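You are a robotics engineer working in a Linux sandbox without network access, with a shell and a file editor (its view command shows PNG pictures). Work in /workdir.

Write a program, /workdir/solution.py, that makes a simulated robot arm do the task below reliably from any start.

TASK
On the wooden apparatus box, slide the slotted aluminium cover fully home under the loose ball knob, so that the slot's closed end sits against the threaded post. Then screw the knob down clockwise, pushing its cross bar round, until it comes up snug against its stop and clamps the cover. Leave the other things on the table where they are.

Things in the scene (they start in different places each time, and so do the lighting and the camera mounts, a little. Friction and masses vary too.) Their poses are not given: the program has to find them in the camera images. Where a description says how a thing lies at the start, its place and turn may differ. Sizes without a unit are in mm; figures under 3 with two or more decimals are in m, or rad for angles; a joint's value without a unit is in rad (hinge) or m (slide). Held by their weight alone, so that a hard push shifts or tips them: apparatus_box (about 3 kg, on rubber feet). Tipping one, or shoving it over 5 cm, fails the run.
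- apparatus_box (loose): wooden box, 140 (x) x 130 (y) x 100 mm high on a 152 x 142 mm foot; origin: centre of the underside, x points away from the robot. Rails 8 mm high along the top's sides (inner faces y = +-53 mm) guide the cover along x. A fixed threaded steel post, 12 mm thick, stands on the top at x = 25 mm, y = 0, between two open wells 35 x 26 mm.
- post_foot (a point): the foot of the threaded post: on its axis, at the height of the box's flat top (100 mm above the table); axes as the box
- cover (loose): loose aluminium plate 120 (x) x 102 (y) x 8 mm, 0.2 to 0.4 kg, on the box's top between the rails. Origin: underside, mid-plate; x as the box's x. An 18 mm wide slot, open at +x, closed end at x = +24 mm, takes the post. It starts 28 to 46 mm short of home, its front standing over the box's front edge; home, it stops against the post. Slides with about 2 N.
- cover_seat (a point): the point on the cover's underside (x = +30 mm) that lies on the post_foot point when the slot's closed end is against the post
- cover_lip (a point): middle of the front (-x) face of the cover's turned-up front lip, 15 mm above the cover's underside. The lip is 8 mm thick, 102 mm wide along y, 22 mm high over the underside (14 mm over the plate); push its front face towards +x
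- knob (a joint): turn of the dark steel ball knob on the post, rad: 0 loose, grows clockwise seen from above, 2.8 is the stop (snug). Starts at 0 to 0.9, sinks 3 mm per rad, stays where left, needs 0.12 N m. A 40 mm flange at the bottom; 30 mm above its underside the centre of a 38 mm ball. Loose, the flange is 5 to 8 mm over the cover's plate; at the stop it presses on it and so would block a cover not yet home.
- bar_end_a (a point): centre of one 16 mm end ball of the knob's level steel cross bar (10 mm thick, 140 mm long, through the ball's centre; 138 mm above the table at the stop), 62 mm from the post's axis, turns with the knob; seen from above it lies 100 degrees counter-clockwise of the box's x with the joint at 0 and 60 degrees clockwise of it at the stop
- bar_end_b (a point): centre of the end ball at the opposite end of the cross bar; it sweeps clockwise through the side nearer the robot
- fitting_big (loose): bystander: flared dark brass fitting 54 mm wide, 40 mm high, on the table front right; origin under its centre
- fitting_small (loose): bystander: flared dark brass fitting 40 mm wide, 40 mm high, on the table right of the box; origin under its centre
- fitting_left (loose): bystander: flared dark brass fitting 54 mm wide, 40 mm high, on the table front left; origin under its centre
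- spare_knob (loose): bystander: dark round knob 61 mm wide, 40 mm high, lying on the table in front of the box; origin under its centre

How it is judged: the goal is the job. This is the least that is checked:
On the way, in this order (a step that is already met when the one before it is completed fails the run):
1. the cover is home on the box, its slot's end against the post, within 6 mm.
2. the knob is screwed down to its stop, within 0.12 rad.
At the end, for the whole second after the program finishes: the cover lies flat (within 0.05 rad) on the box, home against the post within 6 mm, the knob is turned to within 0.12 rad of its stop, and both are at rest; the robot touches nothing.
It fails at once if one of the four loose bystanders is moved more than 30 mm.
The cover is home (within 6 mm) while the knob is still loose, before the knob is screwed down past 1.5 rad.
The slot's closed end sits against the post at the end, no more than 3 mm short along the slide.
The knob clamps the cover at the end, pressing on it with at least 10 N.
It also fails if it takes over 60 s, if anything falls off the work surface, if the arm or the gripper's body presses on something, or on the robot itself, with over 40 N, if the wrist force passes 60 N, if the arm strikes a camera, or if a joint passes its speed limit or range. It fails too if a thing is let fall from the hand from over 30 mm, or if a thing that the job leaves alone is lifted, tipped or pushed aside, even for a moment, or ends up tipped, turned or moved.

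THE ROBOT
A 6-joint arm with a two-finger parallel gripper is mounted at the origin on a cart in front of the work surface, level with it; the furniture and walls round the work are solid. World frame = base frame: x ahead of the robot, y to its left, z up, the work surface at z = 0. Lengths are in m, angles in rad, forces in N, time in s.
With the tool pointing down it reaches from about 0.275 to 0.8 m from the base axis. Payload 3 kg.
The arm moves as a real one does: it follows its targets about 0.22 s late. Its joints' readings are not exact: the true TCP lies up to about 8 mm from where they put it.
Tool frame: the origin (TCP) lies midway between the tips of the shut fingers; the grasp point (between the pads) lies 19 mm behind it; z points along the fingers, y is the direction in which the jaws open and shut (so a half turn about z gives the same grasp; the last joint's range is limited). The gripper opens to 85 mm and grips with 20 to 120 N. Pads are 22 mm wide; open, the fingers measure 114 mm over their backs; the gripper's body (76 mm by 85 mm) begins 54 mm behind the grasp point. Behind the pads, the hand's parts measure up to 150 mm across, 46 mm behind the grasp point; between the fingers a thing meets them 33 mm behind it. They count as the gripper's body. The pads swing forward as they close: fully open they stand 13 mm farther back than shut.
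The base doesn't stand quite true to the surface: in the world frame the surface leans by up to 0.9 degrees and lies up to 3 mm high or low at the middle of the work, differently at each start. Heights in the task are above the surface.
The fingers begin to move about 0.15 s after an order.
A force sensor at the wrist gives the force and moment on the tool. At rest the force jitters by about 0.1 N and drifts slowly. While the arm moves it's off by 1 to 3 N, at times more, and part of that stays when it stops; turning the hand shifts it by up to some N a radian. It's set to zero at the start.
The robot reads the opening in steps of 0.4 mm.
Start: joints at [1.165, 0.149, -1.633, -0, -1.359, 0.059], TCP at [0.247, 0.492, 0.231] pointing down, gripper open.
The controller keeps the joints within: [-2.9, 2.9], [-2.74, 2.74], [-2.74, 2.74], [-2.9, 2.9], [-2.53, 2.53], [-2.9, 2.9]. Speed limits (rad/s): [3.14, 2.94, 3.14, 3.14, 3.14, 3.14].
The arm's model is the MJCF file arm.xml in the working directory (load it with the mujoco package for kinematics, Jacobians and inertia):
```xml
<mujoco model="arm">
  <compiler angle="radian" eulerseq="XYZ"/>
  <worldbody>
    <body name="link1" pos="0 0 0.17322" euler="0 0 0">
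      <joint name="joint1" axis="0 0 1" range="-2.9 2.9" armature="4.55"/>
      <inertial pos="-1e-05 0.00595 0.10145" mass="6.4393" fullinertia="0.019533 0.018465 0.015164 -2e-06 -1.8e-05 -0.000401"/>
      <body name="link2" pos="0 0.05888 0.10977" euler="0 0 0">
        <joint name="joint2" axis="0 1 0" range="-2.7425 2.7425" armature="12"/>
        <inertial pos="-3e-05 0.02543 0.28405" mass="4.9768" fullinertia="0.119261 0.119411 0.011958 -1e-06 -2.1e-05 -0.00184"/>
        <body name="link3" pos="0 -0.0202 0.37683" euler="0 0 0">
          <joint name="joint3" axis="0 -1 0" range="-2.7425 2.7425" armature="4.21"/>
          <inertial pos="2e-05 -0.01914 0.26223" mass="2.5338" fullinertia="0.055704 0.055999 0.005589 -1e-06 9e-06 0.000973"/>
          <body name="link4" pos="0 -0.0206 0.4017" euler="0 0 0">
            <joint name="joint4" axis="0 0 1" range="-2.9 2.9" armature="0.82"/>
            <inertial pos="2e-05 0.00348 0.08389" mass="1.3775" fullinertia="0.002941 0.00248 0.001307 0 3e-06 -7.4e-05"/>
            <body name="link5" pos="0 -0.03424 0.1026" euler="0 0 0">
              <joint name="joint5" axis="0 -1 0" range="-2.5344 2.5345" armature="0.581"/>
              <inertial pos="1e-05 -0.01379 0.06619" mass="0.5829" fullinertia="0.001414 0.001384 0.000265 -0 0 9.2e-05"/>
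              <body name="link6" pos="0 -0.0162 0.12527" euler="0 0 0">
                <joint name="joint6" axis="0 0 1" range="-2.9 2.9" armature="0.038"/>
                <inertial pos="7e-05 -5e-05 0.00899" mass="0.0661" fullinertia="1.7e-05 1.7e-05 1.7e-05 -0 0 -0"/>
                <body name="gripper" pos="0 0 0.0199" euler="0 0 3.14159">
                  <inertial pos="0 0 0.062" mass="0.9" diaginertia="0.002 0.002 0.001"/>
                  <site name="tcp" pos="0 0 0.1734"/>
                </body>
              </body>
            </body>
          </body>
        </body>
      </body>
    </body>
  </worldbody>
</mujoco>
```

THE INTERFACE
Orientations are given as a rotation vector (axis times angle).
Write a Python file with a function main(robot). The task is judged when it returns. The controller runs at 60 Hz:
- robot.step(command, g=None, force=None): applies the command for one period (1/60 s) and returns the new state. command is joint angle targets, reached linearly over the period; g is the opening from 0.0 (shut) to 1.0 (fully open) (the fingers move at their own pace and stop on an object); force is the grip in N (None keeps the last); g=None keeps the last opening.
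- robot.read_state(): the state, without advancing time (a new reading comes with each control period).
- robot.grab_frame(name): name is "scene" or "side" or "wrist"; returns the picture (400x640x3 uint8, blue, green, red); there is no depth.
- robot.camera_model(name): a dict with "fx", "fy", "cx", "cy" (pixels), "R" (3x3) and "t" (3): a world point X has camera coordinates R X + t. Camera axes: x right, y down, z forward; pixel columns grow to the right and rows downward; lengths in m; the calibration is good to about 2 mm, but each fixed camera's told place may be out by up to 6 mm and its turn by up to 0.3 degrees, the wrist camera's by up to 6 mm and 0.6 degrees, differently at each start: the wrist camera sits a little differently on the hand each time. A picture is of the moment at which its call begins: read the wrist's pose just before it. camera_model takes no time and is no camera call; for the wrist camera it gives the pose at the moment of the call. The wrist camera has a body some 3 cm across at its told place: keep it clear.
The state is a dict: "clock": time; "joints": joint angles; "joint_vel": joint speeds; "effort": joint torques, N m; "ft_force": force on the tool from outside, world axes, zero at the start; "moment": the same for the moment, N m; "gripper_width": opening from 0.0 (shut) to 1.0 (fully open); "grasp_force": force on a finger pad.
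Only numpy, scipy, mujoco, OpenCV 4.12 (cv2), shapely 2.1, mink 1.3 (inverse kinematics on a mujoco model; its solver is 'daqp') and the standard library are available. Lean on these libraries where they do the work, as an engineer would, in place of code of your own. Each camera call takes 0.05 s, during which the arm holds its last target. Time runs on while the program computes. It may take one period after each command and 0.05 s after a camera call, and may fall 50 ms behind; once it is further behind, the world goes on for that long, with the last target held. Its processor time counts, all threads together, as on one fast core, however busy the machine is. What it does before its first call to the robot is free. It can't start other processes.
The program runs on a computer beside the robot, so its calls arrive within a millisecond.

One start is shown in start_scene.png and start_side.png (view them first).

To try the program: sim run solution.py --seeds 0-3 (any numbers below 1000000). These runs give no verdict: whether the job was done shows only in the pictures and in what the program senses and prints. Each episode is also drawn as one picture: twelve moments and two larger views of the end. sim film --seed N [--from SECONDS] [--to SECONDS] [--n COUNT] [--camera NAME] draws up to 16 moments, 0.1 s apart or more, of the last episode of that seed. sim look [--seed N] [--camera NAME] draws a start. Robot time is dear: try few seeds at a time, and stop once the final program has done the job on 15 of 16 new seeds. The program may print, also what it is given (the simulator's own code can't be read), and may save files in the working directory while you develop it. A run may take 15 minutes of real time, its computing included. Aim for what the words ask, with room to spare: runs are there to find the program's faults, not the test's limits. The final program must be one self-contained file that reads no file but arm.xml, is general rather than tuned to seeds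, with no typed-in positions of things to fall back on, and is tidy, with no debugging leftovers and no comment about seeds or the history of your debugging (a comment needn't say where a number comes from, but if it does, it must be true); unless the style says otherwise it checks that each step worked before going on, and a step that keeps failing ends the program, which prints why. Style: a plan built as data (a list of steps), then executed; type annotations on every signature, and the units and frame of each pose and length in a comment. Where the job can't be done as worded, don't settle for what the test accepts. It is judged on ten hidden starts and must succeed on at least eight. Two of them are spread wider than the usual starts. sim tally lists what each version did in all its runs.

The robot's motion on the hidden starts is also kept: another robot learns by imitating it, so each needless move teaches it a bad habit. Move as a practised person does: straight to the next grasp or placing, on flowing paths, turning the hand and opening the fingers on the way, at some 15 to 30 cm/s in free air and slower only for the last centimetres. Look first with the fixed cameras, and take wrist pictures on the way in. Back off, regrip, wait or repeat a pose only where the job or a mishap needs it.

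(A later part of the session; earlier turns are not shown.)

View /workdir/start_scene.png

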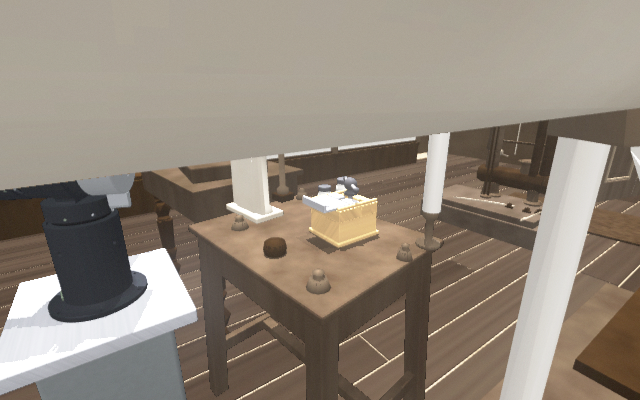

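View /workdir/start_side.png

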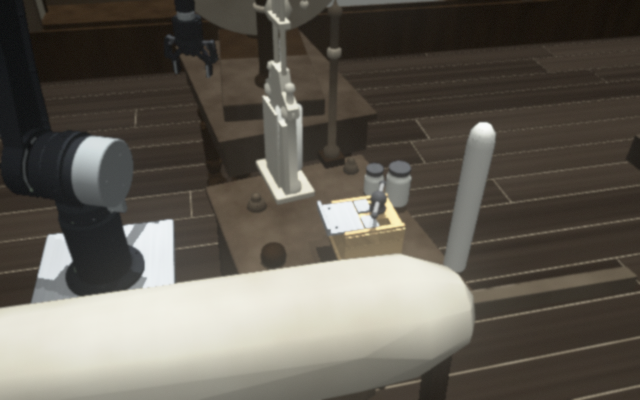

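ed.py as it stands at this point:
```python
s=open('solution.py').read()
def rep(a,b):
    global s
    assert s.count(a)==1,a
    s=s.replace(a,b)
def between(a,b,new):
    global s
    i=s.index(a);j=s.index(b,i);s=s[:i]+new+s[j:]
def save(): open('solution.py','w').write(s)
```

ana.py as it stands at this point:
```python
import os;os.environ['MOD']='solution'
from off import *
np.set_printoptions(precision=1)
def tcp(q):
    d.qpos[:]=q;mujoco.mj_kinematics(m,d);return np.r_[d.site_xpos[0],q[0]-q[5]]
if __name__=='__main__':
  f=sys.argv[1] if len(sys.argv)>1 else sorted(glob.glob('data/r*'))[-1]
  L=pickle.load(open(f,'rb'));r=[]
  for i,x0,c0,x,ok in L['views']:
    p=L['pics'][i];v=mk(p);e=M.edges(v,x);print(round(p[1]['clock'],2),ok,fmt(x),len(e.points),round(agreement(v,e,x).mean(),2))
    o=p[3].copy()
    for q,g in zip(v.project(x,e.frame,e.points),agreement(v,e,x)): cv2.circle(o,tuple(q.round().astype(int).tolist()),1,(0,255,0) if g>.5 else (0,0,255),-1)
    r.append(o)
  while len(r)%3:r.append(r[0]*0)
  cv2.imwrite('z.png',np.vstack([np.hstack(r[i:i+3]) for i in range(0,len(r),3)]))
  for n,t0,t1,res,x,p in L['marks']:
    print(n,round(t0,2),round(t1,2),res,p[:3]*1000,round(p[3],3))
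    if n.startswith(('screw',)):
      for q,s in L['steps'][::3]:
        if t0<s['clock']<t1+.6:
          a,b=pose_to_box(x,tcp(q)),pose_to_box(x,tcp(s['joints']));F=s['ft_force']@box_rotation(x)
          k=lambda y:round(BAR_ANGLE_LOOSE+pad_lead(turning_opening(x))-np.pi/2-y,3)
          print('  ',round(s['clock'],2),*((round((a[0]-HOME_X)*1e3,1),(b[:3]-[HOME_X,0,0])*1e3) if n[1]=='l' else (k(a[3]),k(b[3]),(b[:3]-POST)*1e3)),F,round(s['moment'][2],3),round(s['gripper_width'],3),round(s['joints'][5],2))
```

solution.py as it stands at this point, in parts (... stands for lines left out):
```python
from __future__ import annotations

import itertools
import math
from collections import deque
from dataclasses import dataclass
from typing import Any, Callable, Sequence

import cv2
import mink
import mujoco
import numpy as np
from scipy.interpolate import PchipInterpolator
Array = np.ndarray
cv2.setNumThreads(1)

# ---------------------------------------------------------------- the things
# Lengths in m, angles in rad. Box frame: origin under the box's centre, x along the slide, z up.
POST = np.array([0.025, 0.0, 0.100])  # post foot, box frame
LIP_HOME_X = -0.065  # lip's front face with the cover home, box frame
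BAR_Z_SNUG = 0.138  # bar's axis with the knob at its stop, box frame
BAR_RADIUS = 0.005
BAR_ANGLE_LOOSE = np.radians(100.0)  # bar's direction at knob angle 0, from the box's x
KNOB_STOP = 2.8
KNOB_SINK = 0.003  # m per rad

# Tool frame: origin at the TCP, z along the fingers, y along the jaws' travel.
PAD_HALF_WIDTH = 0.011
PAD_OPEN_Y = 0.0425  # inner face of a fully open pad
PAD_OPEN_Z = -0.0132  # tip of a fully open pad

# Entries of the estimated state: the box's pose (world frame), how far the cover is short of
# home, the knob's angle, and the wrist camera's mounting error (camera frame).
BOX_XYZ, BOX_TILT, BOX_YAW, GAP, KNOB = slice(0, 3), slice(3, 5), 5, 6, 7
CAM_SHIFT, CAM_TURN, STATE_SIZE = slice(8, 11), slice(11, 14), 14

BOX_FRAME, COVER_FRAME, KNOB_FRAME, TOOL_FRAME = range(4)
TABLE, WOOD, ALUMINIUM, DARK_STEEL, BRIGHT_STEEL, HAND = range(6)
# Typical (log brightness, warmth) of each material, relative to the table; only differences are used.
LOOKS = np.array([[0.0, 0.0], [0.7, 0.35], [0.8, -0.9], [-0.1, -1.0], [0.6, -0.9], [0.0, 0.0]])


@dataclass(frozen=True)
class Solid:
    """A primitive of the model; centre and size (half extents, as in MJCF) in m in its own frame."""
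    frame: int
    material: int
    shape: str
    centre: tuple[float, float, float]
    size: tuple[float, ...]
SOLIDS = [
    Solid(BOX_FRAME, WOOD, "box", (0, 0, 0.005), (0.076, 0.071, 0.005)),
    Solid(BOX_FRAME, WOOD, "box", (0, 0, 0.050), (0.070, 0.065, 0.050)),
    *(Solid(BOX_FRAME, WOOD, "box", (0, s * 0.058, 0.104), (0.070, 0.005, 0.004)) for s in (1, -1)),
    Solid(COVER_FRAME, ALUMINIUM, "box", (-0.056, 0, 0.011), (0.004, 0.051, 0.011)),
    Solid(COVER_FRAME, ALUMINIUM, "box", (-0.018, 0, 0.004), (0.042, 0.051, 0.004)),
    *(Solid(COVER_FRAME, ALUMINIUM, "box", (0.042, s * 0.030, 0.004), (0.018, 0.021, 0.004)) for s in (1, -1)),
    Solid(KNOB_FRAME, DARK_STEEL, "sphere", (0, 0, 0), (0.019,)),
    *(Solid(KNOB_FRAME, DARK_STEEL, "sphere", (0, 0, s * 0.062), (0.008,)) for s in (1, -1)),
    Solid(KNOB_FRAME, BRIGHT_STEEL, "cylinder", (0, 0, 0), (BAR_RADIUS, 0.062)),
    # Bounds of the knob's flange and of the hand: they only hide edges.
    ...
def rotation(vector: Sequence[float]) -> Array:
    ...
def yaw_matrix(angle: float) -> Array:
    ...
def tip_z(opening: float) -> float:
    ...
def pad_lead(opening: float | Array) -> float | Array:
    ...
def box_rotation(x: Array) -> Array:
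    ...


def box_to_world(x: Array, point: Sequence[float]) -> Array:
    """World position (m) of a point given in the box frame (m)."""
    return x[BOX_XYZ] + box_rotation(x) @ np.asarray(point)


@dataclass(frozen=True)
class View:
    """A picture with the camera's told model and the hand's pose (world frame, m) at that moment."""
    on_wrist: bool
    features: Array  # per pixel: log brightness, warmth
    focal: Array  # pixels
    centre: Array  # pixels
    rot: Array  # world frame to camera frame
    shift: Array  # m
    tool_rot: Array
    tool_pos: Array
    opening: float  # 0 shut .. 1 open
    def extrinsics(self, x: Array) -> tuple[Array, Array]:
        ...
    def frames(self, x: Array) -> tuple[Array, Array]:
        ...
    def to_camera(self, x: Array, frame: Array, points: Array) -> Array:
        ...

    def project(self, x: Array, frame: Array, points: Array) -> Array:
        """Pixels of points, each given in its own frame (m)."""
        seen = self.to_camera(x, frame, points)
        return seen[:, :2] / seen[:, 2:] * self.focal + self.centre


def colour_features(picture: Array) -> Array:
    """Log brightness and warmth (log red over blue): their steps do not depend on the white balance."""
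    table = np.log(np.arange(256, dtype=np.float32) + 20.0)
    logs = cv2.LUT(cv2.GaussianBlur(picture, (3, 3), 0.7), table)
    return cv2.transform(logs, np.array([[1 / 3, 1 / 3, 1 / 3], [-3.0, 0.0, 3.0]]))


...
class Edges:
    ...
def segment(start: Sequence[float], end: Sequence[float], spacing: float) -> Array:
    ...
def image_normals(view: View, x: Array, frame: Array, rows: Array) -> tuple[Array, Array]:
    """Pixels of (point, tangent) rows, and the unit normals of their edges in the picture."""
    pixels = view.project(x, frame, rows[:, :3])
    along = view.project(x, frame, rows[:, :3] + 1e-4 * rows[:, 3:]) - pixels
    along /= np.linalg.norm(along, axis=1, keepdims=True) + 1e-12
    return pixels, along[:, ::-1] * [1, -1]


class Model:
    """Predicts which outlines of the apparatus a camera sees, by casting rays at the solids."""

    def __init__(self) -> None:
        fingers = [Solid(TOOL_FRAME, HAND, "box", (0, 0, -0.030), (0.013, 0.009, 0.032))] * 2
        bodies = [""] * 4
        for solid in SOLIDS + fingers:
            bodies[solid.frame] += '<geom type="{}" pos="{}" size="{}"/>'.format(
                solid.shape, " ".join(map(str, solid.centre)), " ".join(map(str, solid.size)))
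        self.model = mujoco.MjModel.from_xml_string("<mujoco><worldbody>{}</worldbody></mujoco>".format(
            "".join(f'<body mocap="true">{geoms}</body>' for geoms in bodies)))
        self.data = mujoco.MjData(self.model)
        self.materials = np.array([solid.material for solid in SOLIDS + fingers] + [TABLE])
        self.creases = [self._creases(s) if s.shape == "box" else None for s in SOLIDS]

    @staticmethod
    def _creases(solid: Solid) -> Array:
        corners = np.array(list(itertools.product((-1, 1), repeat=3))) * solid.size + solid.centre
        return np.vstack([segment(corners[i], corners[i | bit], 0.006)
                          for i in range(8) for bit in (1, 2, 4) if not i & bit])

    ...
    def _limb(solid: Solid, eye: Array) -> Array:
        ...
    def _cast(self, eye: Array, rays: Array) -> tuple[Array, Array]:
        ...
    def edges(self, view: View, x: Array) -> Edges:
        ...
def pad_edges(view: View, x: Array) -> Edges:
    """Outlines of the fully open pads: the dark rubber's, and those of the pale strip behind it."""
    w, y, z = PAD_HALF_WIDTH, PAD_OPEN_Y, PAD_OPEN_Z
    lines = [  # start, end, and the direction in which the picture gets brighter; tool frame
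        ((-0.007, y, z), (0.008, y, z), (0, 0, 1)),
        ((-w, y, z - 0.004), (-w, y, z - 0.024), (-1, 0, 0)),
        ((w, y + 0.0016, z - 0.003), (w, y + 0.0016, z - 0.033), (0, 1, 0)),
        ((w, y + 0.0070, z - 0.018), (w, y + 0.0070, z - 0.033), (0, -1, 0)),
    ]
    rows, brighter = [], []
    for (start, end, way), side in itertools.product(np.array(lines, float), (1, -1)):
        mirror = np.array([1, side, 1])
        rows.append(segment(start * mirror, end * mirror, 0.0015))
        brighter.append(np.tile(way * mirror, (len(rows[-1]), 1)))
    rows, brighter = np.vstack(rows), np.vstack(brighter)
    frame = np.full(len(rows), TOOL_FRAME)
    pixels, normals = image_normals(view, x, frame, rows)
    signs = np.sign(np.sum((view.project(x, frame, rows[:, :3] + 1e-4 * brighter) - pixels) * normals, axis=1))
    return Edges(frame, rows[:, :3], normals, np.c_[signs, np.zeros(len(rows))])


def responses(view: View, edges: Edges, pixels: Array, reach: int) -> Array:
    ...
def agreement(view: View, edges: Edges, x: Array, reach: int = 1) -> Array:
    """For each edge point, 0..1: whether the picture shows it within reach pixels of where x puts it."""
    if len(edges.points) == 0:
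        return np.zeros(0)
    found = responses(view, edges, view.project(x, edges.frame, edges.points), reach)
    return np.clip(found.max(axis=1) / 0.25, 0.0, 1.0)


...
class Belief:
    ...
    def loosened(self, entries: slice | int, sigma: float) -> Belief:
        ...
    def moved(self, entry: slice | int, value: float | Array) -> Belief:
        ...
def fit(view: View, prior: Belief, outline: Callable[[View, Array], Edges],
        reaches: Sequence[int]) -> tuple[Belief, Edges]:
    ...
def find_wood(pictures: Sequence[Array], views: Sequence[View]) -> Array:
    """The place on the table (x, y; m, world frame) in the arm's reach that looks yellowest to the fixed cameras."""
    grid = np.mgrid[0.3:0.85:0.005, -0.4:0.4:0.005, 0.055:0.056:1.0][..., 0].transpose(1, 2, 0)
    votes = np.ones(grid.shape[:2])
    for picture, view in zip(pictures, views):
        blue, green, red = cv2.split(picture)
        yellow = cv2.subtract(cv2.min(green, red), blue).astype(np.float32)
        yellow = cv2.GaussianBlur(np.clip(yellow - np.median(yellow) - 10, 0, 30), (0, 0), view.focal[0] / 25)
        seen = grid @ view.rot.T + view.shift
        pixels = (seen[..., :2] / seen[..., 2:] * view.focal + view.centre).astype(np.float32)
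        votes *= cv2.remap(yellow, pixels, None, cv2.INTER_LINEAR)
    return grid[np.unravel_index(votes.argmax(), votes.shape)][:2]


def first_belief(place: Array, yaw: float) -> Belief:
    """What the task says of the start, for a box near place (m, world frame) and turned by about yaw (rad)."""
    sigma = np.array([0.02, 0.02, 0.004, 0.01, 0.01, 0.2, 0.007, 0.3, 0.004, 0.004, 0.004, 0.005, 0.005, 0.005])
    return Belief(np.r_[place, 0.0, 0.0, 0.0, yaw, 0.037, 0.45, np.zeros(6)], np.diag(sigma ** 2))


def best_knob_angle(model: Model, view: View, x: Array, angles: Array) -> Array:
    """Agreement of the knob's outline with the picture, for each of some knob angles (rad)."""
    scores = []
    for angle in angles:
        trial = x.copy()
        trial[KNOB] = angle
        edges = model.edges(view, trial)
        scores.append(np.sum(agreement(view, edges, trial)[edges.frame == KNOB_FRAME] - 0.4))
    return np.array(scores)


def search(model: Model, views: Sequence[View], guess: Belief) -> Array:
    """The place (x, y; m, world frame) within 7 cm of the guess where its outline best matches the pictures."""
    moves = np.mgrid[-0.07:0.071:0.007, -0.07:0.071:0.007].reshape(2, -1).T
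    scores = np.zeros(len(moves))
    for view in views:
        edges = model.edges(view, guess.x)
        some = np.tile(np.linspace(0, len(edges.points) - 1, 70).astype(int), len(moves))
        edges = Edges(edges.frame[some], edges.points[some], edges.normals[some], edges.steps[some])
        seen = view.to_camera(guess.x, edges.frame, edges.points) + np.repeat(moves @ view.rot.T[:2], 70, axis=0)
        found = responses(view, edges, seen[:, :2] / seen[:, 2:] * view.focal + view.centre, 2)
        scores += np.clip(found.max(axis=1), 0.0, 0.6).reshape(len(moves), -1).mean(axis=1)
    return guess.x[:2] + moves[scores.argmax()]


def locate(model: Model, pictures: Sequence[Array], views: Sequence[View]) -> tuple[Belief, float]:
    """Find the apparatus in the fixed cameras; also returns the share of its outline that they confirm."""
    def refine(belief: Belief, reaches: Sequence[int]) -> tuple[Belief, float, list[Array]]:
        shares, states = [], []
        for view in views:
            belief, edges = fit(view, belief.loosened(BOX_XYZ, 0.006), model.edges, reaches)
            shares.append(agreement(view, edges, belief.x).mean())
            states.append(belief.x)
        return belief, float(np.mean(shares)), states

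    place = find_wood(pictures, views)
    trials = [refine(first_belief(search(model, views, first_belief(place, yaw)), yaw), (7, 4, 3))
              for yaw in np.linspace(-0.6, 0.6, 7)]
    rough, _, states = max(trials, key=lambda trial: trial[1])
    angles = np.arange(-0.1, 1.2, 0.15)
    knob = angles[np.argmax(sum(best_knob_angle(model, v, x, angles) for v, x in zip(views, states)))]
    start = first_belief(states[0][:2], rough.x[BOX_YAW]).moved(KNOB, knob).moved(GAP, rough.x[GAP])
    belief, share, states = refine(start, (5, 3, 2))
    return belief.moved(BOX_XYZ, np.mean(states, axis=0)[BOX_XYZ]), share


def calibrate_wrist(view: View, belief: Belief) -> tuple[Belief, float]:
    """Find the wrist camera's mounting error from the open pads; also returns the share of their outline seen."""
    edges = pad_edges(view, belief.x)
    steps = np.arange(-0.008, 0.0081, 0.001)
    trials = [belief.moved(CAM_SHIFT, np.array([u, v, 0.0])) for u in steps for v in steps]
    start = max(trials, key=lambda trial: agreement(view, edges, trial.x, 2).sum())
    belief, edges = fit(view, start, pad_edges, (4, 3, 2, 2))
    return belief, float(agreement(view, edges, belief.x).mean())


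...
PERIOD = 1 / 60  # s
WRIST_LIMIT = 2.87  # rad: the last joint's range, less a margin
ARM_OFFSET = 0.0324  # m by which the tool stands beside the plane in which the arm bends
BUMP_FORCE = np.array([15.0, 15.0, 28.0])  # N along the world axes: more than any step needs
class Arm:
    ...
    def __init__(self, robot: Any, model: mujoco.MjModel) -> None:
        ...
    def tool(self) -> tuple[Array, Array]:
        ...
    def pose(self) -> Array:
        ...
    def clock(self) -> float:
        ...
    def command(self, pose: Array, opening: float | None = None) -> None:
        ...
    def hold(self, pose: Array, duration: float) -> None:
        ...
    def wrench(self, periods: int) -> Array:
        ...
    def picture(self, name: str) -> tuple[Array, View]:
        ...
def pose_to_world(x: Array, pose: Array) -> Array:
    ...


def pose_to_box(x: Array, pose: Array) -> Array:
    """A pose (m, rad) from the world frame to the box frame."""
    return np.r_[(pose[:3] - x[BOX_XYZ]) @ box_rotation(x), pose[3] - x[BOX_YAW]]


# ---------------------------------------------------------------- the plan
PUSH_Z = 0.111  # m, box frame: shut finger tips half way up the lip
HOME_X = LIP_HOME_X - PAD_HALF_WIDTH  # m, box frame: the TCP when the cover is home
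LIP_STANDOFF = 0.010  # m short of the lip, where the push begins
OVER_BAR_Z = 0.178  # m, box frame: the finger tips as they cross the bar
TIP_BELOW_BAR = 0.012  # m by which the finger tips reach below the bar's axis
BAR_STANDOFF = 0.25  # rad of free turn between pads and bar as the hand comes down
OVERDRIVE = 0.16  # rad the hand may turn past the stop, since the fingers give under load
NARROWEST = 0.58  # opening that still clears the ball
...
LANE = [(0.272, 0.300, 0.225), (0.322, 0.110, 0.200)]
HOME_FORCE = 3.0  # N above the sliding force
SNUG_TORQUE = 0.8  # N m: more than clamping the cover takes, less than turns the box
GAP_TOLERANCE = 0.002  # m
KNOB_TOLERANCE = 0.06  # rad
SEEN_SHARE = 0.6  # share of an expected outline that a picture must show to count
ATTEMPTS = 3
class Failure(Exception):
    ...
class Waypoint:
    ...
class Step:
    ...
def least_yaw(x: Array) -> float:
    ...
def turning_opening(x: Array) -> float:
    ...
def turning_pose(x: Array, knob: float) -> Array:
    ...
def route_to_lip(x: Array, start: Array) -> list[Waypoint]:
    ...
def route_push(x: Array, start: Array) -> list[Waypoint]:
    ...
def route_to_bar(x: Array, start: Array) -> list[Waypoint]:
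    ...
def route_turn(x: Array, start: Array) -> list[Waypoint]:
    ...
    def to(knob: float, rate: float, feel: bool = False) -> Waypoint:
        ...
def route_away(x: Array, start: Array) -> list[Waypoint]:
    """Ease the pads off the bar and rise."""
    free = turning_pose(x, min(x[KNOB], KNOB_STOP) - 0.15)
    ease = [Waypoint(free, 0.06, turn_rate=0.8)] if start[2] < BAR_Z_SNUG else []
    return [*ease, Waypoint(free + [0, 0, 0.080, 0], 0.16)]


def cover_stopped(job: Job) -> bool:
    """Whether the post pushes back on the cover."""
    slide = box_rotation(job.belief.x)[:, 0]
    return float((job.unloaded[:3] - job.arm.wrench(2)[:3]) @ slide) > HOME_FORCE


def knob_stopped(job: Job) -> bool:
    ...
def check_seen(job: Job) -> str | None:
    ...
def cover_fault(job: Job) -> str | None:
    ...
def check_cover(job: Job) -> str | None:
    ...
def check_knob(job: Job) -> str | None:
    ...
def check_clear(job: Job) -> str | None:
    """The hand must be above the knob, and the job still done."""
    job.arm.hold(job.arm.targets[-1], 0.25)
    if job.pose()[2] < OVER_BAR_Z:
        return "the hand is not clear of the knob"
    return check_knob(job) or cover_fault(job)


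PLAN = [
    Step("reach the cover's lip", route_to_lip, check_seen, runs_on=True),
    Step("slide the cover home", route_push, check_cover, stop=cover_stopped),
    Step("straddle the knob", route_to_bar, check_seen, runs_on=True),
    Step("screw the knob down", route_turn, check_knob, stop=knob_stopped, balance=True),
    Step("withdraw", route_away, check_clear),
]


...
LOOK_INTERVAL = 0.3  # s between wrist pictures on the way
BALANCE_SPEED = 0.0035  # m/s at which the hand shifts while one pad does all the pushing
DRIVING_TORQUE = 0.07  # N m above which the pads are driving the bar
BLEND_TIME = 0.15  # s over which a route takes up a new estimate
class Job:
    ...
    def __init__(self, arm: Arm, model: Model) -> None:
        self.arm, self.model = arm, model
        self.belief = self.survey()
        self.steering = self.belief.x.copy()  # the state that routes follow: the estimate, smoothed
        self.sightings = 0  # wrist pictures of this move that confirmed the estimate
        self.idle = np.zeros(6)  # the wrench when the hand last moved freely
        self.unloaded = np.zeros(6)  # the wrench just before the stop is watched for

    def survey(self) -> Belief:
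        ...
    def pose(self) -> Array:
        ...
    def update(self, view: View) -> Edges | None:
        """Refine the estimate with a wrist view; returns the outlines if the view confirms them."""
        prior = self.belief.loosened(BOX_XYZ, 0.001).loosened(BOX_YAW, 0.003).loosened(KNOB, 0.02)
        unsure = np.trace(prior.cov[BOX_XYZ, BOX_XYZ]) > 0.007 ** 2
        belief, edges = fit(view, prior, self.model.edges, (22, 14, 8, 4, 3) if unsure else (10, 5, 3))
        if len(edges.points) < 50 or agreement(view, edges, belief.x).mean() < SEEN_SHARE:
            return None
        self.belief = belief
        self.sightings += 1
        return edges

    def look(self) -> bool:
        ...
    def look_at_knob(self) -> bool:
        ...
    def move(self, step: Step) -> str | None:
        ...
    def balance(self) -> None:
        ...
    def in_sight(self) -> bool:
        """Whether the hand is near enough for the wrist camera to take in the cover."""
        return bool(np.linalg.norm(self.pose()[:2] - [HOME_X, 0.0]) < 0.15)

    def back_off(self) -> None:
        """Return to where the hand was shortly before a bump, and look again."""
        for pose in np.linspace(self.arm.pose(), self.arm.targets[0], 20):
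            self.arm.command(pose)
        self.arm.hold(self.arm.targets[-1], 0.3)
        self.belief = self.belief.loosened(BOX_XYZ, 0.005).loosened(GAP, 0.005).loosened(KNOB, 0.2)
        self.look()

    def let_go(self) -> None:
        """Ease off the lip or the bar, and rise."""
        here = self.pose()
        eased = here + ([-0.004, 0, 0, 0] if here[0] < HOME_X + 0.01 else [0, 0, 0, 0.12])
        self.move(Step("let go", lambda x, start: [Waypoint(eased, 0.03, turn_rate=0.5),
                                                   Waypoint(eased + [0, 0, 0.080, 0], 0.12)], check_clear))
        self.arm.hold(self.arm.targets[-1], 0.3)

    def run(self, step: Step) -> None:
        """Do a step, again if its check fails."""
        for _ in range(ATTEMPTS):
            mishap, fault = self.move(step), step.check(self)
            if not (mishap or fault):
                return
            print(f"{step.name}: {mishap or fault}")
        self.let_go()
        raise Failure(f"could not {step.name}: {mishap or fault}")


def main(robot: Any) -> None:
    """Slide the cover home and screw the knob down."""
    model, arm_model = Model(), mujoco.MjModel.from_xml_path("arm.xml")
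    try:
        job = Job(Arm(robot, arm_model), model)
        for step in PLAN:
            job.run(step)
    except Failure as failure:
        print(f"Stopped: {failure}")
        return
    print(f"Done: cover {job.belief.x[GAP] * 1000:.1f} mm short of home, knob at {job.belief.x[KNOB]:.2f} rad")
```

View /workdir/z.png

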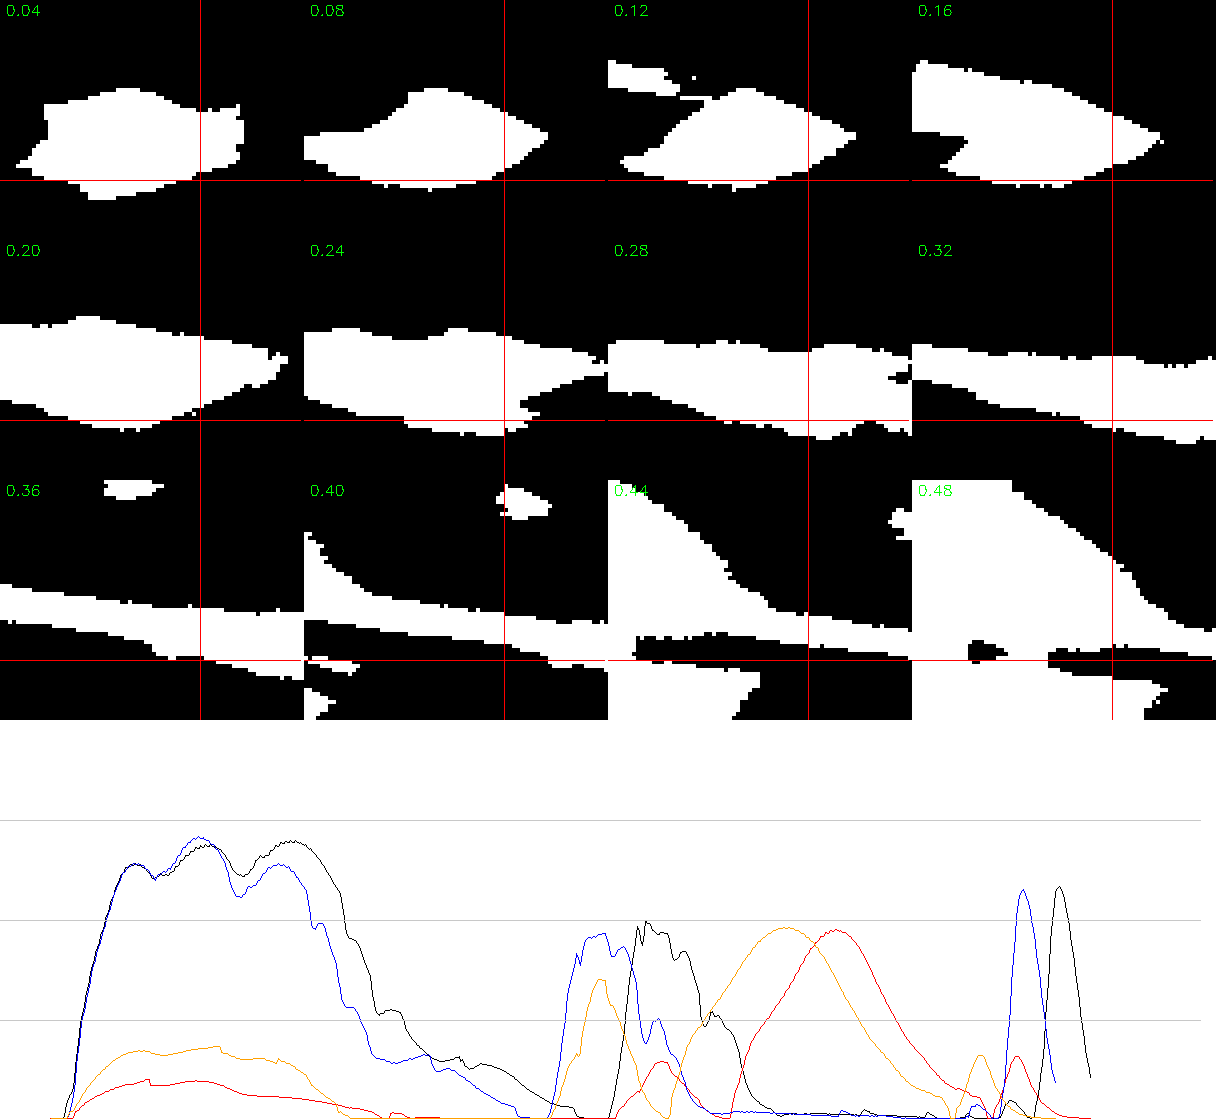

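```bash
cd /workdir; python - <<'E'
from ed import *
rep('from __future__ import annotations\n','''"""Slide the slotted cover home on the apparatus box, then screw the ball knob down on it.

A model of the apparatus is fitted to the edges in the fixed cameras' pictures, and kept up to date
with wrist pictures taken on the way. The shut fingers push the cover's lip until the post stops it.
The open fingers then straddle the ball and push both arms of the cross bar round, as on a wing nut,
which loads the loose box with a torque and little side force. PLAN lists the steps.
"""
from __future__ import annotations
''')
between('def locate(','def calibrate_wrist','''def fit_fixed(model: Model, views: Sequence[View], belief: Belief,
              reaches: Sequence[int]) -> tuple[Belief, Array, list[Array]]:
    """Fit each fixed view in turn, allowing for its own error of place; a view that is blocked is passed over.

    Returns the belief and, for each view, the share of the outline it confirms and the state it suggests.
    """
    shares, states = [], []
    for view in views:
        fitted, edges = fit(view, belief.loosened(BOX_XYZ, 0.006), model.edges, reaches)
        shares.append(share_shown(view, edges, fitted.x))
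        belief = fitted if shares[-1] > 0.4 else belief
        states.append(belief.x)
    return belief, np.array(shares), states


def locate(model: Model, pictures: Sequence[Array], views: Sequence[View]) -> tuple[Belief, float]:
    """Find the apparatus in the fixed cameras; also returns the share of its outline that the better one confirms."""
    place = find_wood(pictures, views)
    trials = [fit_fixed(model, views, first_belief(search(model, views, first_belief(place, yaw)), yaw), (7, 4, 3))
              for yaw in np.linspace(-0.8, 0.8, 9)]
    rough, _, states = trials[np.argmax([np.sum(shares ** 2) for _, shares, _ in trials])]
    angles = np.arange(-0.1, 1.2, 0.15)
    knob = angles[np.argmax(sum(knob_scores(model, view, x, angles) for view, x in zip(views, states)))]
    start = first_belief(states[0][:2], rough.x[BOX_YAW]).moved(KNOB, knob).moved(GAP, rough.x[GAP])
    belief, shares, states = fit_fixed(model, views, start, (5, 3, 2))
    return belief.moved(BOX_XYZ, np.mean(states, axis=0)[BOX_XYZ]), float(shares.max())


''')
import ed
ed.s=ed.s.replace('best_knob_angle','knob_scores')
rep('''@dataclass(frozen=True)
class Belief''','''def share_shown(view: View, edges: Edges, x: Array) -> float:
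    """The share (0..1) of some outlines that the picture shows where x puts them."""
    return float(agreement(view, edges, x).sum() / max(len(edges.points), 1))


@dataclass(frozen=True)
class Belief''')
rep('votes *= cv2.remap(yellow, pixels, None, cv2.INTER_LINEAR)','votes *= 1.0 + cv2.remap(yellow, pixels, None, cv2.INTER_LINEAR)')
rep('''    start = max(trials, key=lambda trial: agreement(view, edges, trial.x, 2).sum())
''','''    start = trials[np.argmax([agreement(view, edges, trial.x, 2).sum() for trial in trials])]
''')
rep('return belief, float(agreement(view, edges, belief.x).mean())','return belief, share_shown(view, edges, belief.x)')
rep('agreement(view, edges, belief.x).mean() < SEEN_SHARE','share_shown(view, edges, belief.x) < SEEN_SHARE')
rep('''    steps = np.arange(-0.008, 0.0081, 0.001)''','''    steps = np.arange(-0.008, 0.0081, 0.001)  # m, camera frame''')
rep('''    moves = np.mgrid[-0.07:0.071:0.007, -0.07:0.071:0.007].reshape(2, -1).T
''','''    moves = np.mgrid[-0.07:0.071:0.007, -0.07:0.071:0.007].reshape(2, -1).T  # m, world frame
''')
rep('''        some = np.tile(''','''        if len(edges.points) == 0:
            continue
        some = np.tile(''')
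rep('''    grid = np.mgrid[0.3''','''    # m, world frame, at half the box's height
    grid = np.mgrid[0.3''')
rep('''    sigma = np.array([0.02''','''    # m or rad, in the order of the state's entries
    sigma = np.array([0.02''')
rep("which the picture gets brighter; tool frame","which the picture gets brighter; m, tool frame")
rep('''    def _creases(solid: Solid) -> Array:
''','''    def _creases(solid: Solid) -> Array:
        """The twelve edges of a block as (point, tangent) rows; m, solid's frame."""
''')
rep('''    tool_rot: Array
    tool_pos: Array
''','''    tool_rot: Array  # tool frame to world frame
    tool_pos: Array  # m, world frame
''')
rep('BAR_RADIUS = 0.005\n','BAR_RADIUS = 0.005  # m\n'); rep('KNOB_STOP = 2.8\n','KNOB_STOP = 2.8  # rad\n')
rep('# Tool frame: origin at the TCP,','# Tool frame, m: origin at the TCP,')
rep('''        fingers = [Solid(''','''        # Bounds of the two fingers (m, tool frame), placed by the opening for each view.
        fingers = [Solid(''')
rep('# ---------------------------------------------------------------- the plan\n','# ---------------------------------------------------------------- the plan\n# Routes work in the box frame: positions in m, yaws in rad, speeds in m/s, turn rates in rad/s.\n')
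rep('''def colour_features(''','''# ---------------------------------------------------------------- seeing
def colour_features(''')
between('    def let_go(','    def run(self','')
rep('''        self.let_go()
''','''        self.move(LET_GO)
        self.arm.hold(self.arm.targets[-1], 0.3)
''')
rep('''def cover_stopped(''','''def route_let_go(x: Array, start: Array) -> list[Waypoint]:
    """After a failure: ease off the lip or the bar, whichever the hand is at, and rise."""
    eased = start + ([-0.010, 0, 0, 0] if start[0] < HOME_X + 0.01 else [0, 0, 0, 0.2])
    return [Waypoint(eased, 0.03, turn_rate=0.5), Waypoint(eased + [0, 0, 0.080, 0], 0.12)]


def cover_stopped(''')
rep('''    Step("withdraw", route_away, check_clear),
]
''','''    Step("withdraw", route_away, check_clear),
]
LET_GO = Step("let go", route_let_go, check_clear)
''')
rep('''        self.idle = np.zeros(6)  # the wrench when''','''        self.idle = np.zeros(6)  # the wrench (N, N m; world axes) when''')
rep('''        return bool(np.linalg.norm(self.pose()[:2] - [HOME_X, 0.0]) < 0.15)''','''        return bool(np.linalg.norm(self.pose()[:2] - [HOME_X, 0.0]) < 0.15)  # m, box frame''')
rep("print(f\"Done: cover {job.belief.x[GAP] * 1000:.1f} mm short of home, knob at","print(f\"Done: cover {abs(job.belief.x[GAP]) * 1000:.1f} mm from home, knob at")
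save()
E
cat > off5.py <<'E'
from ana import *
D=[pickle.load(open(f,'rb'))[0] for f in sorted(glob.glob('data/s*'))]+[pickle.load(open(f,'rb'))['pics'] for f in sorted(glob.glob('data/r*'))[-4:]]
for P in D:
    o=[]
    for blk in (None,0,1):
        Q=[(p[0],p[1],p[2],np.full_like(p[3],190) if i==blk else p[3]) for i,p in enumerate(P[:2])]
        b,sh=locate(M,[p[3] for p in Q],[mk(p) for p in Q]);o.append(np.r_[b.x[:3]*1e3,np.degrees(b.x[5]),b.x[6]*1e3,np.degrees(b.x[7]),sh*100])
    print(o[0].round(),(o[1]-o[0]).round(),(o[2]-o[0]).round())
E
python off5.py; sed -n '/the arm$/,$p' solution.py
```

```text
[671. -79.  -4.  20.  41.  29.  98.] [ -4.  -6.   3.  -0.  -1.   1. -11.] [ 1.  2.  1. -0. -1. -1. -0.]
[568. -87.   0.  19.  36.  47.  90.] [ -1.  -8.   1.  -0.  -1.   0. -10.] [ 2.  3.  1. -0.  0. -0. -0.]
[621. -74.   1. -20.  42.   2.  93.] [  2.   2.   1.   0.   1.  -1. -10.] [-2. -0. -2. -0. -1. -0. -0.]
[531. -72.   3.   7.  29.  35.  94.] [ -3.  -2.  -1.  -0.  -0.  -1. -13.] [-0.  2.  0.  0.  0.  0. -0.]
[589.  -1.  -2. -29.  46.   2.  94.] [ -2.   3.   1.  -1. -16.  -1. -12.] [ 4.  0. -1.  0.  0.  1. -0.]
[647. -50.  -1.  -1.  29.  34.  90.] [ -8.  -7.   3.   0.  -2.   0. -16.] [ 3.  0. -0.  0.  3.  0. -0.]
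[ 553. -110.   -4.  -14.   44.   19.   92.] [ -6. -11.   5.  -0.  -0.  -1. -14.] [ 3.  4.  2.  0. -0. -0.  0.]
[568.  12.   1.  21.  37.  39.  93.] [-2.  1. -2.  1. -0.  2. -3.] [ 3.  1.  1. -0.  0. -1. -0.]
[573. -63.  -2.  -4.  45.  24.  94.] [ -2.  -2.   3.  -0.  -0.   1. -16.] [-3. -2. -2.  0.  0.  0.  0.]
[632. -39.   4. -22.  43.   7.  93.] [ -3.   9.  -3.  -0.   0.  -2. -11.] [ 5.  1. -1.  0. -0.  0.  0.]
[648. -13.  -2. -22.  33.  23.  92.] [-7. -2.  4. -1.  1. -2. -5.] [ 6.  1. -1.  1. -0.  1. -0.]
[671. -79.  -4.  20.  41.  29.  98.] [ -4.  -6.   3.  -0.  -1.   1. -11.] [ 1.  2.  1. -0. -1. -1. -0.]
[ 604. -128.   -7.   -5.   47.   32.   98.] [ -6. -12.   7.  -0.  -2.  -0. -24.] [-1.  2.  2.  1.  1.  0. -0.]
[568. -87.   0.  19.  36.  47.  90.] [ -1.  -8.   1.  -0.  -1.   0. -10.] [ 2.  3.  1. -0.  0. -0. -0.]
[621. -74.   1. -20.  42.   2.  93.] [  2.   2.   1.   0.   1.  -1. -10.] [-2. -0. -2. -0. -1. -0. -0.]
# ---------------------------------------------------------------- the arm
# A pose is (x, y, z, yaw): the TCP in m and the turn of the tool's x about the vertical in rad, tool pointing down.
PERIOD = 1 / 60  # s
WRIST_LIMIT = 2.87  # rad: the last joint's range, less a margin
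ARM_OFFSET = 0.0324  # m by which the tool stands beside the plane in which the arm bends
BUMP_FORCE = np.array([15.0, 15.0, 28.0])  # N along the world axes: more than any step needs


class Arm:
    """The robot, commanded by poses in the world frame."""

    def __init__(self, robot: Any, model: mujoco.MjModel) -> None:
        self.robot = robot
        self.solver, self.measured = mink.Configuration(model), mink.Configuration(model)
        self.task = mink.FrameTask("tcp", "site", position_cost=1.0, orientation_cost=1.0)
        self.states: deque[dict] = deque([robot.read_state()], maxlen=60)
        self.solver.update(self.states[-1]["joints"])
        self.targets: deque[Array] = deque([self.pose()] * 2, maxlen=40)  # the latest commanded poses

    def tool(self) -> tuple[Array, Array]:
        """Measured rotation and position (m) of the tool, world frame."""
        self.measured.update(self.robot.read_state()["joints"])
        frame = self.measured.get_transform_frame_to_world("tcp", "site")
        return frame.rotation().as_matrix(), frame.translation()

    def pose(self) -> Array:
        """Measured pose, world frame; its yaw is counted on through the last joint's whole range."""
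        rot, position = self.tool()
        rough = self.measured.q[0] - self.measured.q[5]
        return np.r_[position, rough + math.remainder(math.atan2(rot[1, 0], rot[0, 0]) - rough, math.tau)]

    def clock(self) -> float:
        """Time in s."""
        return self.robot.read_state()["clock"]

    def command(self, pose: Array, opening: float | None = None) -> None:
        """Send a pose (world frame) and an opening (0..1) for one period."""
        down = mink.SO3.from_matrix(yaw_matrix(pose[3]) @ np.diag([1.0, -1.0, -1.0]))
        self.task.set_target(mink.SE3.from_rotation_and_translation(down, pose[:3]))
        for _ in range(2):
            self.solver.integrate_inplace(mink.solve_ik(self.solver, [self.task], 1.0, "daqp", 1e-6), 1.0)
        self.states.append(self.robot.step(self.solver.q, g=opening, force=20.0))
        self.targets.append(pose)

    def hold(self, pose: Array, duration: float) -> None:
        """Command one pose (world frame) for duration (s)."""
        for _ in range(round(duration / PERIOD)):
            self.command(pose)

    def wrench(self, periods: int) -> Array:
        """Force (N) and moment (N m) on the tool, world axes, averaged over the last periods."""
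        return np.mean([np.r_[s["ft_force"], s["moment"]] for s in list(self.states)[-periods:]], axis=0)

    def picture(self, name: str) -> tuple[Array, View]:
        """A camera's picture, raw and prepared for fitting."""
        tool_rot, tool_pos = self.tool()
        camera, opening = self.robot.camera_model(name), self.robot.read_state()["gripper_width"]
        picture = self.robot.grab_frame(name)
        return picture, View(name == "wrist", colour_features(picture), np.array([camera["fx"], camera["fy"]]),
                             np.array([camera["cx"], camera["cy"]]), np.asarray(camera["R"]),
                             np.asarray(camera["t"]), tool_rot, tool_pos, opening)


def pose_to_world(x: Array, pose: Array) -> Array:
    """A pose (m, rad) from the box frame to the world frame."""
    return np.r_[box_to_world(x, pose[:3]), pose[3] + x[BOX_YAW]]


def pose_to_box(x: Array, pose: Array) -> Array:
    """A pose (m, rad) from the world frame to the box frame."""
    return np.r_[(pose[:3] - x[BOX_XYZ]) @ box_rotation(x), pose[3] - x[BOX_YAW]]


# ---------------------------------------------------------------- the plan
# Routes work in the box frame: positions in m, yaws in rad, speeds in m/s, turn rates in rad/s.
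PUSH_Z = 0.111  # m, box frame: shut finger tips half way up the lip
HOME_X = LIP_HOME_X - PAD_HALF_WIDTH  # m, box frame: the TCP when the cover is home
LIP_STANDOFF = 0.010  # m short of the lip, where the push begins
OVER_BAR_Z = 0.178  # m, box frame: the finger tips as they cross the bar
TIP_BELOW_BAR = 0.012  # m by which the finger tips reach below the bar's axis
BAR_STANDOFF = 0.25  # rad of free turn between pads and bar as the hand comes down
OVERDRIVE = 0.16  # rad the hand may turn past the stop, since the fingers give under load
NARROWEST = 0.58  # opening that still clears the ball
# (x, y, z) in m, world frame: a lane near the base that keeps the hand clear of the tall white stand (furniture)
LANE = [(0.272, 0.300, 0.225), (0.322, 0.110, 0.200)]
HOME_FORCE = 3.0  # N above the sliding force
SNUG_TORQUE = 0.8  # N m: more than clamping the cover takes, less than turns the box
GAP_TOLERANCE = 0.002  # m
KNOB_TOLERANCE = 0.06  # rad
SEEN_SHARE = 0.6  # share of an expected outline that a picture must show to count
ATTEMPTS = 3


class Failure(Exception):
    """The job cannot go on; the message says why."""


@dataclass(frozen=True)
class Waypoint:
    """A pose (box frame; m, rad), and how the hand gets there from the one before."""
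    pose: Sequence[float]
    speed: float  # m/s, mean
    turn_rate: float = 1.6  # rad/s, mean, at most
    opening: float | None = None  # ordered on the way
    dwell: float = 0.05  # s that the leg takes at least
    look: bool = False  # take wrist pictures on the way
    feel: bool = False  # watch for the step's stop on the way


@dataclass(frozen=True)
class Step:
    """A move and its check."""
    name: str
    route: Callable[[Array, Array], list[Waypoint]]  # of the state and the starting pose (box frame)
    check: Callable[[Job], str | None]  # what is wrong afterwards, if anything
    stop: Callable[[Job], bool] | None = None  # the contact that ends the move
    balance: bool = False  # shift the hand until both pads push equally
    runs_on: bool = False  # the hand carries on into the next step without halting


def least_yaw(x: Array) -> float:
    """The most clockwise yaw (rad, box frame) that the last joint allows with the hand over the post."""
    post = box_to_world(x, POST)
    return math.atan2(post[1], post[0]) + math.asin(ARM_OFFSET / math.hypot(*post[:2])) - WRIST_LIMIT - x[BOX_YAW]


def turning_opening(x: Array) -> float:
    """The widest opening (0..1) with which the last joint has range for the whole turn: narrower jaws lead more."""
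    openings = np.linspace(1.0, NARROWEST, 8)
    lead = least_yaw(x) - (BAR_ANGLE_LOOSE - KNOB_STOP - OVERDRIVE - np.pi / 2)
    return float(np.interp(lead, pad_lead(openings), openings))


def turning_pose(x: Array, knob: float) -> Array:
    """Pose (box frame) in which the pads bear on both arms of the bar with the knob at that angle (rad)."""
    opening = turning_opening(x)
    tips = BAR_Z_SNUG + KNOB_SINK * (KNOB_STOP - knob) - TIP_BELOW_BAR
    yaw = BAR_ANGLE_LOOSE - knob + pad_lead(opening) - np.pi / 2
    return np.array([POST[0], POST[1], tips + tip_z(opening), max(yaw, least_yaw(x))])


def route_to_lip(x: Array, start: Array) -> list[Waypoint]:
    """Past the stand and down to just in front of the lip, shutting the fingers on the way."""
    here = pose_to_world(x, start)
    lane = [Waypoint(pose_to_box(x, np.r_[point, x[BOX_YAW] + share * start[3]]), 0.26, opening=0.0)
            for point, share in zip(LANE, (0.65, 0.3)) if point[1] < here[1] - 0.05 and here[0] < point[0]]
    front = HOME_X - x[GAP] - LIP_STANDOFF
    return [*lane,
            Waypoint((front - 0.030, 0, PUSH_Z + 0.022, 0), 0.22, opening=0.0, look=True),
            Waypoint((front - 0.010, 0, PUSH_Z, 0), 0.09, look=True),
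            Waypoint((front, 0, PUSH_Z, 0), 0.05, look=True)]


def route_push(x: Array, start: Array) -> list[Waypoint]:
    """Straight along the slide, creeping over the last millimetres."""
    return [Waypoint((HOME_X - 0.007, 0, PUSH_Z, 0), 0.05),
            Waypoint((HOME_X - 0.002, 0, PUSH_Z, 0), 0.02),
            Waypoint((HOME_X + 0.008, 0, PUSH_Z, 0), 0.007, feel=True)]


def route_to_bar(x: Array, start: Array) -> list[Waypoint]:
    """Up from the lip, over the bar and down astride the ball, opening and turning the hand on the way."""
    opening = turning_opening(x)
    _, _, low, yaw = turning_pose(x, x[KNOB] - BAR_STANDOFF)
    high = OVER_BAR_Z + tip_z(opening)
    off_lip = [Waypoint((HOME_X - 0.004, 0, PUSH_Z + 0.006, 0), 0.06),
               Waypoint((HOME_X + 0.012, 0, high - 0.008, 0.25 * yaw), 0.16, opening=opening)]
    return [*(off_lip if start[0] < HOME_X + 0.01 else []),
            Waypoint((POST[0] - 0.030, 0, high, 0.85 * yaw), 0.18, opening=opening, look=True),
            Waypoint((POST[0], 0, high - 0.012, yaw), 0.13, look=True),
            Waypoint((POST[0], 0, low + 0.004, yaw), 0.10, look=True)]


def route_turn(x: Array, start: Array) -> list[Waypoint]:
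    """Clockwise about the post, creeping over the last degrees."""
    def to(knob: float, rate: float, feel: bool = False) -> Waypoint:
        return Waypoint(turning_pose(x, knob), 0.06, turn_rate=rate, feel=feel)

    swing = [(x[KNOB], 0.8), (x[KNOB] + 0.3, 1.2), (KNOB_STOP - 0.45, 1.7), (KNOB_STOP - 0.2, 0.9)]
    return [*(to(knob, rate) for knob, rate in swing if x[KNOB] < KNOB_STOP - 0.8),
            to(KNOB_STOP - 0.02, 0.5, feel=True), to(KNOB_STOP + OVERDRIVE, 0.16, feel=True),
            Waypoint(turning_pose(x, KNOB_STOP + OVERDRIVE), 0.06, feel=True, dwell=0.5)]


def route_away(x: Array, start: Array) -> list[Waypoint]:
    """Ease the pads off the bar and rise."""
    free = turning_pose(x, min(x[KNOB], KNOB_STOP) - 0.15)
    ease = [Waypoint(free, 0.06, turn_rate=0.8)] if start[2] < BAR_Z_SNUG else []
    return [*ease, Waypoint(free + [0, 0, 0.080, 0], 0.16)]


def route_let_go(x: Array, start: Array) -> list[Waypoint]:
    """After a failure: ease off the lip or the bar, whichever the hand is at, and rise."""
    eased = start + ([-0.010, 0, 0, 0] if start[0] < HOME_X + 0.01 else [0, 0, 0, 0.2])
    return [Waypoint(eased, 0.03, turn_rate=0.5), Waypoint(eased + [0, 0, 0.080, 0], 0.12)]


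def cover_stopped(job: Job) -> bool:
    """Whether the post pushes back on the cover."""
    slide = box_rotation(job.belief.x)[:, 0]
    return float((job.unloaded[:3] - job.arm.wrench(2)[:3]) @ slide) > HOME_FORCE


def knob_stopped(job: Job) -> bool:
    """Whether the torque about the post has risen to snug."""
    return job.arm.wrench(2)[5] > SNUG_TORQUE


def check_seen(job: Job) -> str | None:
    """The wrist camera must have confirmed the box on the way."""
    return None if job.sightings > 0 or job.look() else "the wrist camera does not see the box where it should be"


def cover_fault(job: Job) -> str | None:
    """What is wrong with the cover's place as last seen, if anything."""
    gap = job.belief.x[GAP]
    return None if gap < GAP_TOLERANCE else f"the cover is {gap * 1000:.1f} mm short of home"


def check_cover(job: Job) -> str | None:
    """The cover must be seen home."""
    felt_gap = HOME_X - job.pose()[0]
    job.belief = job.belief.moved(GAP, np.clip(felt_gap, 0.0, job.belief.x[GAP])).loosened(GAP, 0.005)
    if not job.look():
        return "the wrist camera does not see the cover where it was pushed"
    return cover_fault(job)


def check_knob(job: Job) -> str | None:
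    """The knob must be seen at its stop."""
    if not job.look_at_knob():
        return "the wrist camera does not see the cross bar"
    short = KNOB_STOP - job.belief.x[KNOB]
    return None if short < KNOB_TOLERANCE else f"the knob is {short:.2f} rad short of its stop"


def check_clear(job: Job) -> str | None:
    """The hand must be above the knob, and the job still done."""
    job.arm.hold(job.arm.targets[-1], 0.25)
    if job.pose()[2] < OVER_BAR_Z:
        return "the hand is not clear of the knob"
    return check_knob(job) or cover_fault(job)


PLAN = [
    Step("reach the cover's lip", route_to_lip, check_seen, runs_on=True),
    Step("slide the cover home", route_push, check_cover, stop=cover_stopped),
    Step("straddle the knob", route_to_bar, check_seen, runs_on=True),
    Step("screw the knob down", route_turn, check_knob, stop=knob_stopped, balance=True),
    Step("withdraw", route_away, check_clear),
]
LET_GO = Step("let go", route_let_go, check_clear)


# ---------------------------------------------------------------- execution
LOOK_INTERVAL = 0.3  # s between wrist pictures on the way
BALANCE_SPEED = 0.0035  # m/s at which the hand shifts while one pad does all the pushing
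DRIVING_TORQUE = 0.07  # N m above which the pads are driving the bar
BLEND_TIME = 0.15  # s over which a route takes up a new estimate


class Job:
    """Carries out steps, and keeps the estimate of the apparatus up to date."""

    def __init__(self, arm: Arm, model: Model) -> None:
        self.arm, self.model = arm, model
        self.belief = self.survey()
        self.steering = self.belief.x.copy()  # the state that routes follow: the estimate, smoothed
        self.sightings = 0  # wrist pictures of this move that confirmed the estimate
        self.idle = np.zeros(6)  # the wrench (N, N m; world axes) when the hand last moved freely
        self.unloaded = np.zeros(6)  # the wrench just before the stop is watched for

    def survey(self) -> Belief:
        """Find the apparatus with the fixed cameras, and calibrate the wrist camera, before moving."""
        for _ in range(ATTEMPTS):
            pictures, views = zip(*(self.arm.picture(name) for name in ("scene", "side")))
            belief, share = locate(self.model, pictures, views)
            if share > SEEN_SHARE:
                break
        else:
            raise Failure("the fixed cameras do not show the apparatus box")
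        calibrated, share = calibrate_wrist(self.arm.picture("wrist")[1], belief)
        belief = calibrated if share > SEEN_SHARE else belief
        for entries, sigma in ((BOX_XYZ, 0.008), (BOX_TILT, 0.01), (BOX_YAW, 0.02), (GAP, 0.002), (KNOB, 0.06)):
            belief = belief.loosened(entries, sigma)
        return belief

    def pose(self) -> Array:
        """Measured pose of the hand, box frame."""
        return pose_to_box(self.belief.x, self.arm.pose())

    def update(self, view: View) -> Edges | None:
        """Refine the estimate with a wrist view; returns the outlines if the view confirms them."""
        prior = self.belief.loosened(BOX_XYZ, 0.001).loosened(BOX_YAW, 0.003).loosened(KNOB, 0.02)
        unsure = np.trace(prior.cov[BOX_XYZ, BOX_XYZ]) > 0.007 ** 2
        belief, edges = fit(view, prior, self.model.edges, (22, 14, 8, 4, 3) if unsure else (10, 5, 3))
        if len(edges.points) < 50 or share_shown(view, edges, belief.x) < SEEN_SHARE:
            return None
        self.belief = belief
        self.sightings += 1
        return edges

    def look(self) -> bool:
        """Take a wrist picture; returns whether it confirmed the estimate."""
        return self.update(self.arm.picture("wrist")[1]) is not None

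    def look_at_knob(self) -> bool:
        """Measure the knob's angle afresh in a wrist picture; returns whether the bar was seen."""
        view = self.arm.picture("wrist")[1]
        pushed = BAR_ANGLE_LOOSE + pad_lead(view.opening) - np.pi / 2 - self.pose()[3]
        angles = np.clip(pushed, 0.0, KNOB_STOP) + np.arange(-0.24, 0.25, 0.06)
        angle = angles[knob_scores(self.model, view, self.belief.x, angles).argmax()]
        self.belief = self.belief.moved(KNOB, angle).loosened(KNOB, 0.1).loosened(BOX_XYZ, 0.002)
        edges = self.update(view)
        if edges is None:
            return False
        shown = agreement(view, edges, self.belief.x)[edges.frame == KNOB_FRAME]
        return len(shown) >= 15 and shown.mean() > SEEN_SHARE

    def move(self, step: Step) -> str | None:
        """Follow a step's route without halting at its waypoints; returns what went wrong, if anything."""
        arm = self.arm
        origin, previous = arm.targets[-1], arm.targets[-2]
        self.steering = self.belief.x.copy()
        start = pose_to_box(self.steering, origin)
        waypoints = step.route(self.steering, start)
        legs = np.diff([start, *(w.pose for w in waypoints)], axis=0)
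        times = np.cumsum([max(np.linalg.norm(leg[:3]) / w.speed, abs(leg[3]) / w.turn_rate, w.dwell)
                           for leg, w in zip(legs, waypoints)])
        if np.allclose(origin, previous):
            times += 0.3 * times[0]  # room to gather speed
        knots = np.r_[-PERIOD, 0.0, times, 2 * times[-1] - np.r_[0.0, times][-2]]
        self.sightings = 0
        began, next_look, elapsed, blended = arm.clock(), 0.0, 0.0, 0.0
        while elapsed < times[-1]:
            elapsed = min(arm.clock() - began + PERIOD, times[-1])
            self.steering += (self.belief.x - self.steering) * (1 - np.exp((blended - elapsed) / BLEND_TIME))
            blended = elapsed
            start = pose_to_box(self.steering, origin)
            fresh = step.route(self.steering, start)
            waypoints = fresh if len(fresh) == len(waypoints) else waypoints
            poses = np.array([pose_to_box(self.steering, previous), start, *(w.pose for w in waypoints)])
            beyond = poses[-1] + step.runs_on * (poses[-1] - poses[-2])
            pose = PchipInterpolator(knots, np.vstack([poses, beyond]))(elapsed)
            waypoint = waypoints[np.searchsorted(times, elapsed)]
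            arm.command(pose_to_world(self.steering, pose), waypoint.opening)
            if step.stop is None:
                self.idle = arm.wrench(20)
            if step.balance:
                self.balance()
            if not waypoint.feel:
                self.unloaded = arm.wrench(15)
            elif step.stop(self):
                arm.hold(arm.pose(), 2 * PERIOD)
                return None
            if np.linalg.norm(arm.wrench(3)[:3] / BUMP_FORCE) > 1.0:
                self.back_off()
                return "the hand bumped into something"
            if waypoint.look and elapsed >= next_look and self.in_sight():
                self.look()
                next_look = elapsed + LOOK_INTERVAL
        return "no stop was felt" if step.stop else None

    def balance(self) -> None:
        """While the pads drive the bar, a net force across it means the post lies that way: correct the estimate."""
        wrench, tool_rot = self.arm.wrench(2), self.arm.tool()[0]
        if wrench[5] > DRIVING_TORQUE:
            opening = turning_opening(self.steering)
            across = yaw_matrix(-pad_lead(opening)) @ tool_rot[:, 0]
            imbalance = (wrench[:3] - self.idle[:3]) @ across * PAD_OPEN_Y * opening / wrench[5]
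            shift = BALANCE_SPEED * PERIOD * np.clip(imbalance, -1.0, 1.0) * across
            self.belief = self.belief.moved(BOX_XYZ, self.belief.x[BOX_XYZ] + shift)
            self.steering[BOX_XYZ] += shift

    def in_sight(self) -> bool:
        """Whether the hand is near enough for the wrist camera to take in the cover."""
        return bool(np.linalg.norm(self.pose()[:2] - [HOME_X, 0.0]) < 0.15)  # m, box frame

    def back_off(self) -> None:
        """Return to where the hand was shortly before a bump, and look again."""
        for pose in np.linspace(self.arm.pose(), self.arm.targets[0], 20):
            self.arm.command(pose)
        self.arm.hold(self.arm.targets[-1], 0.3)
        self.belief = self.belief.loosened(BOX_XYZ, 0.005).loosened(GAP, 0.005).loosened(KNOB, 0.2)
        self.look()

    def run(self, step: Step) -> None:
        """Do a step, again if its check fails."""
        for _ in range(ATTEMPTS):
            mishap, fault = self.move(step), step.check(self)
            if not (mishap or fault):
                return
            print(f"{step.name}: {mishap or fault}")
        self.move(LET_GO)
        self.arm.hold(self.arm.targets[-1], 0.3)
        raise Failure(f"could not {step.name}: {mishap or fault}")


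def main(robot: Any) -> None:
    """Slide the cover home and screw the knob down."""
    model, arm_model = Model(), mujoco.MjModel.from_xml_path("arm.xml")
    try:
        job = Job(Arm(robot, arm_model), model)
        for step in PLAN:
            job.run(step)
    except Failure as failure:
        print(f"Stopped: {failure}")
        return
    print(f"Done: cover {abs(job.belief.x[GAP]) * 1000:.1f} mm from home, knob at {job.belief.x[KNOB]:.2f} rad")
```

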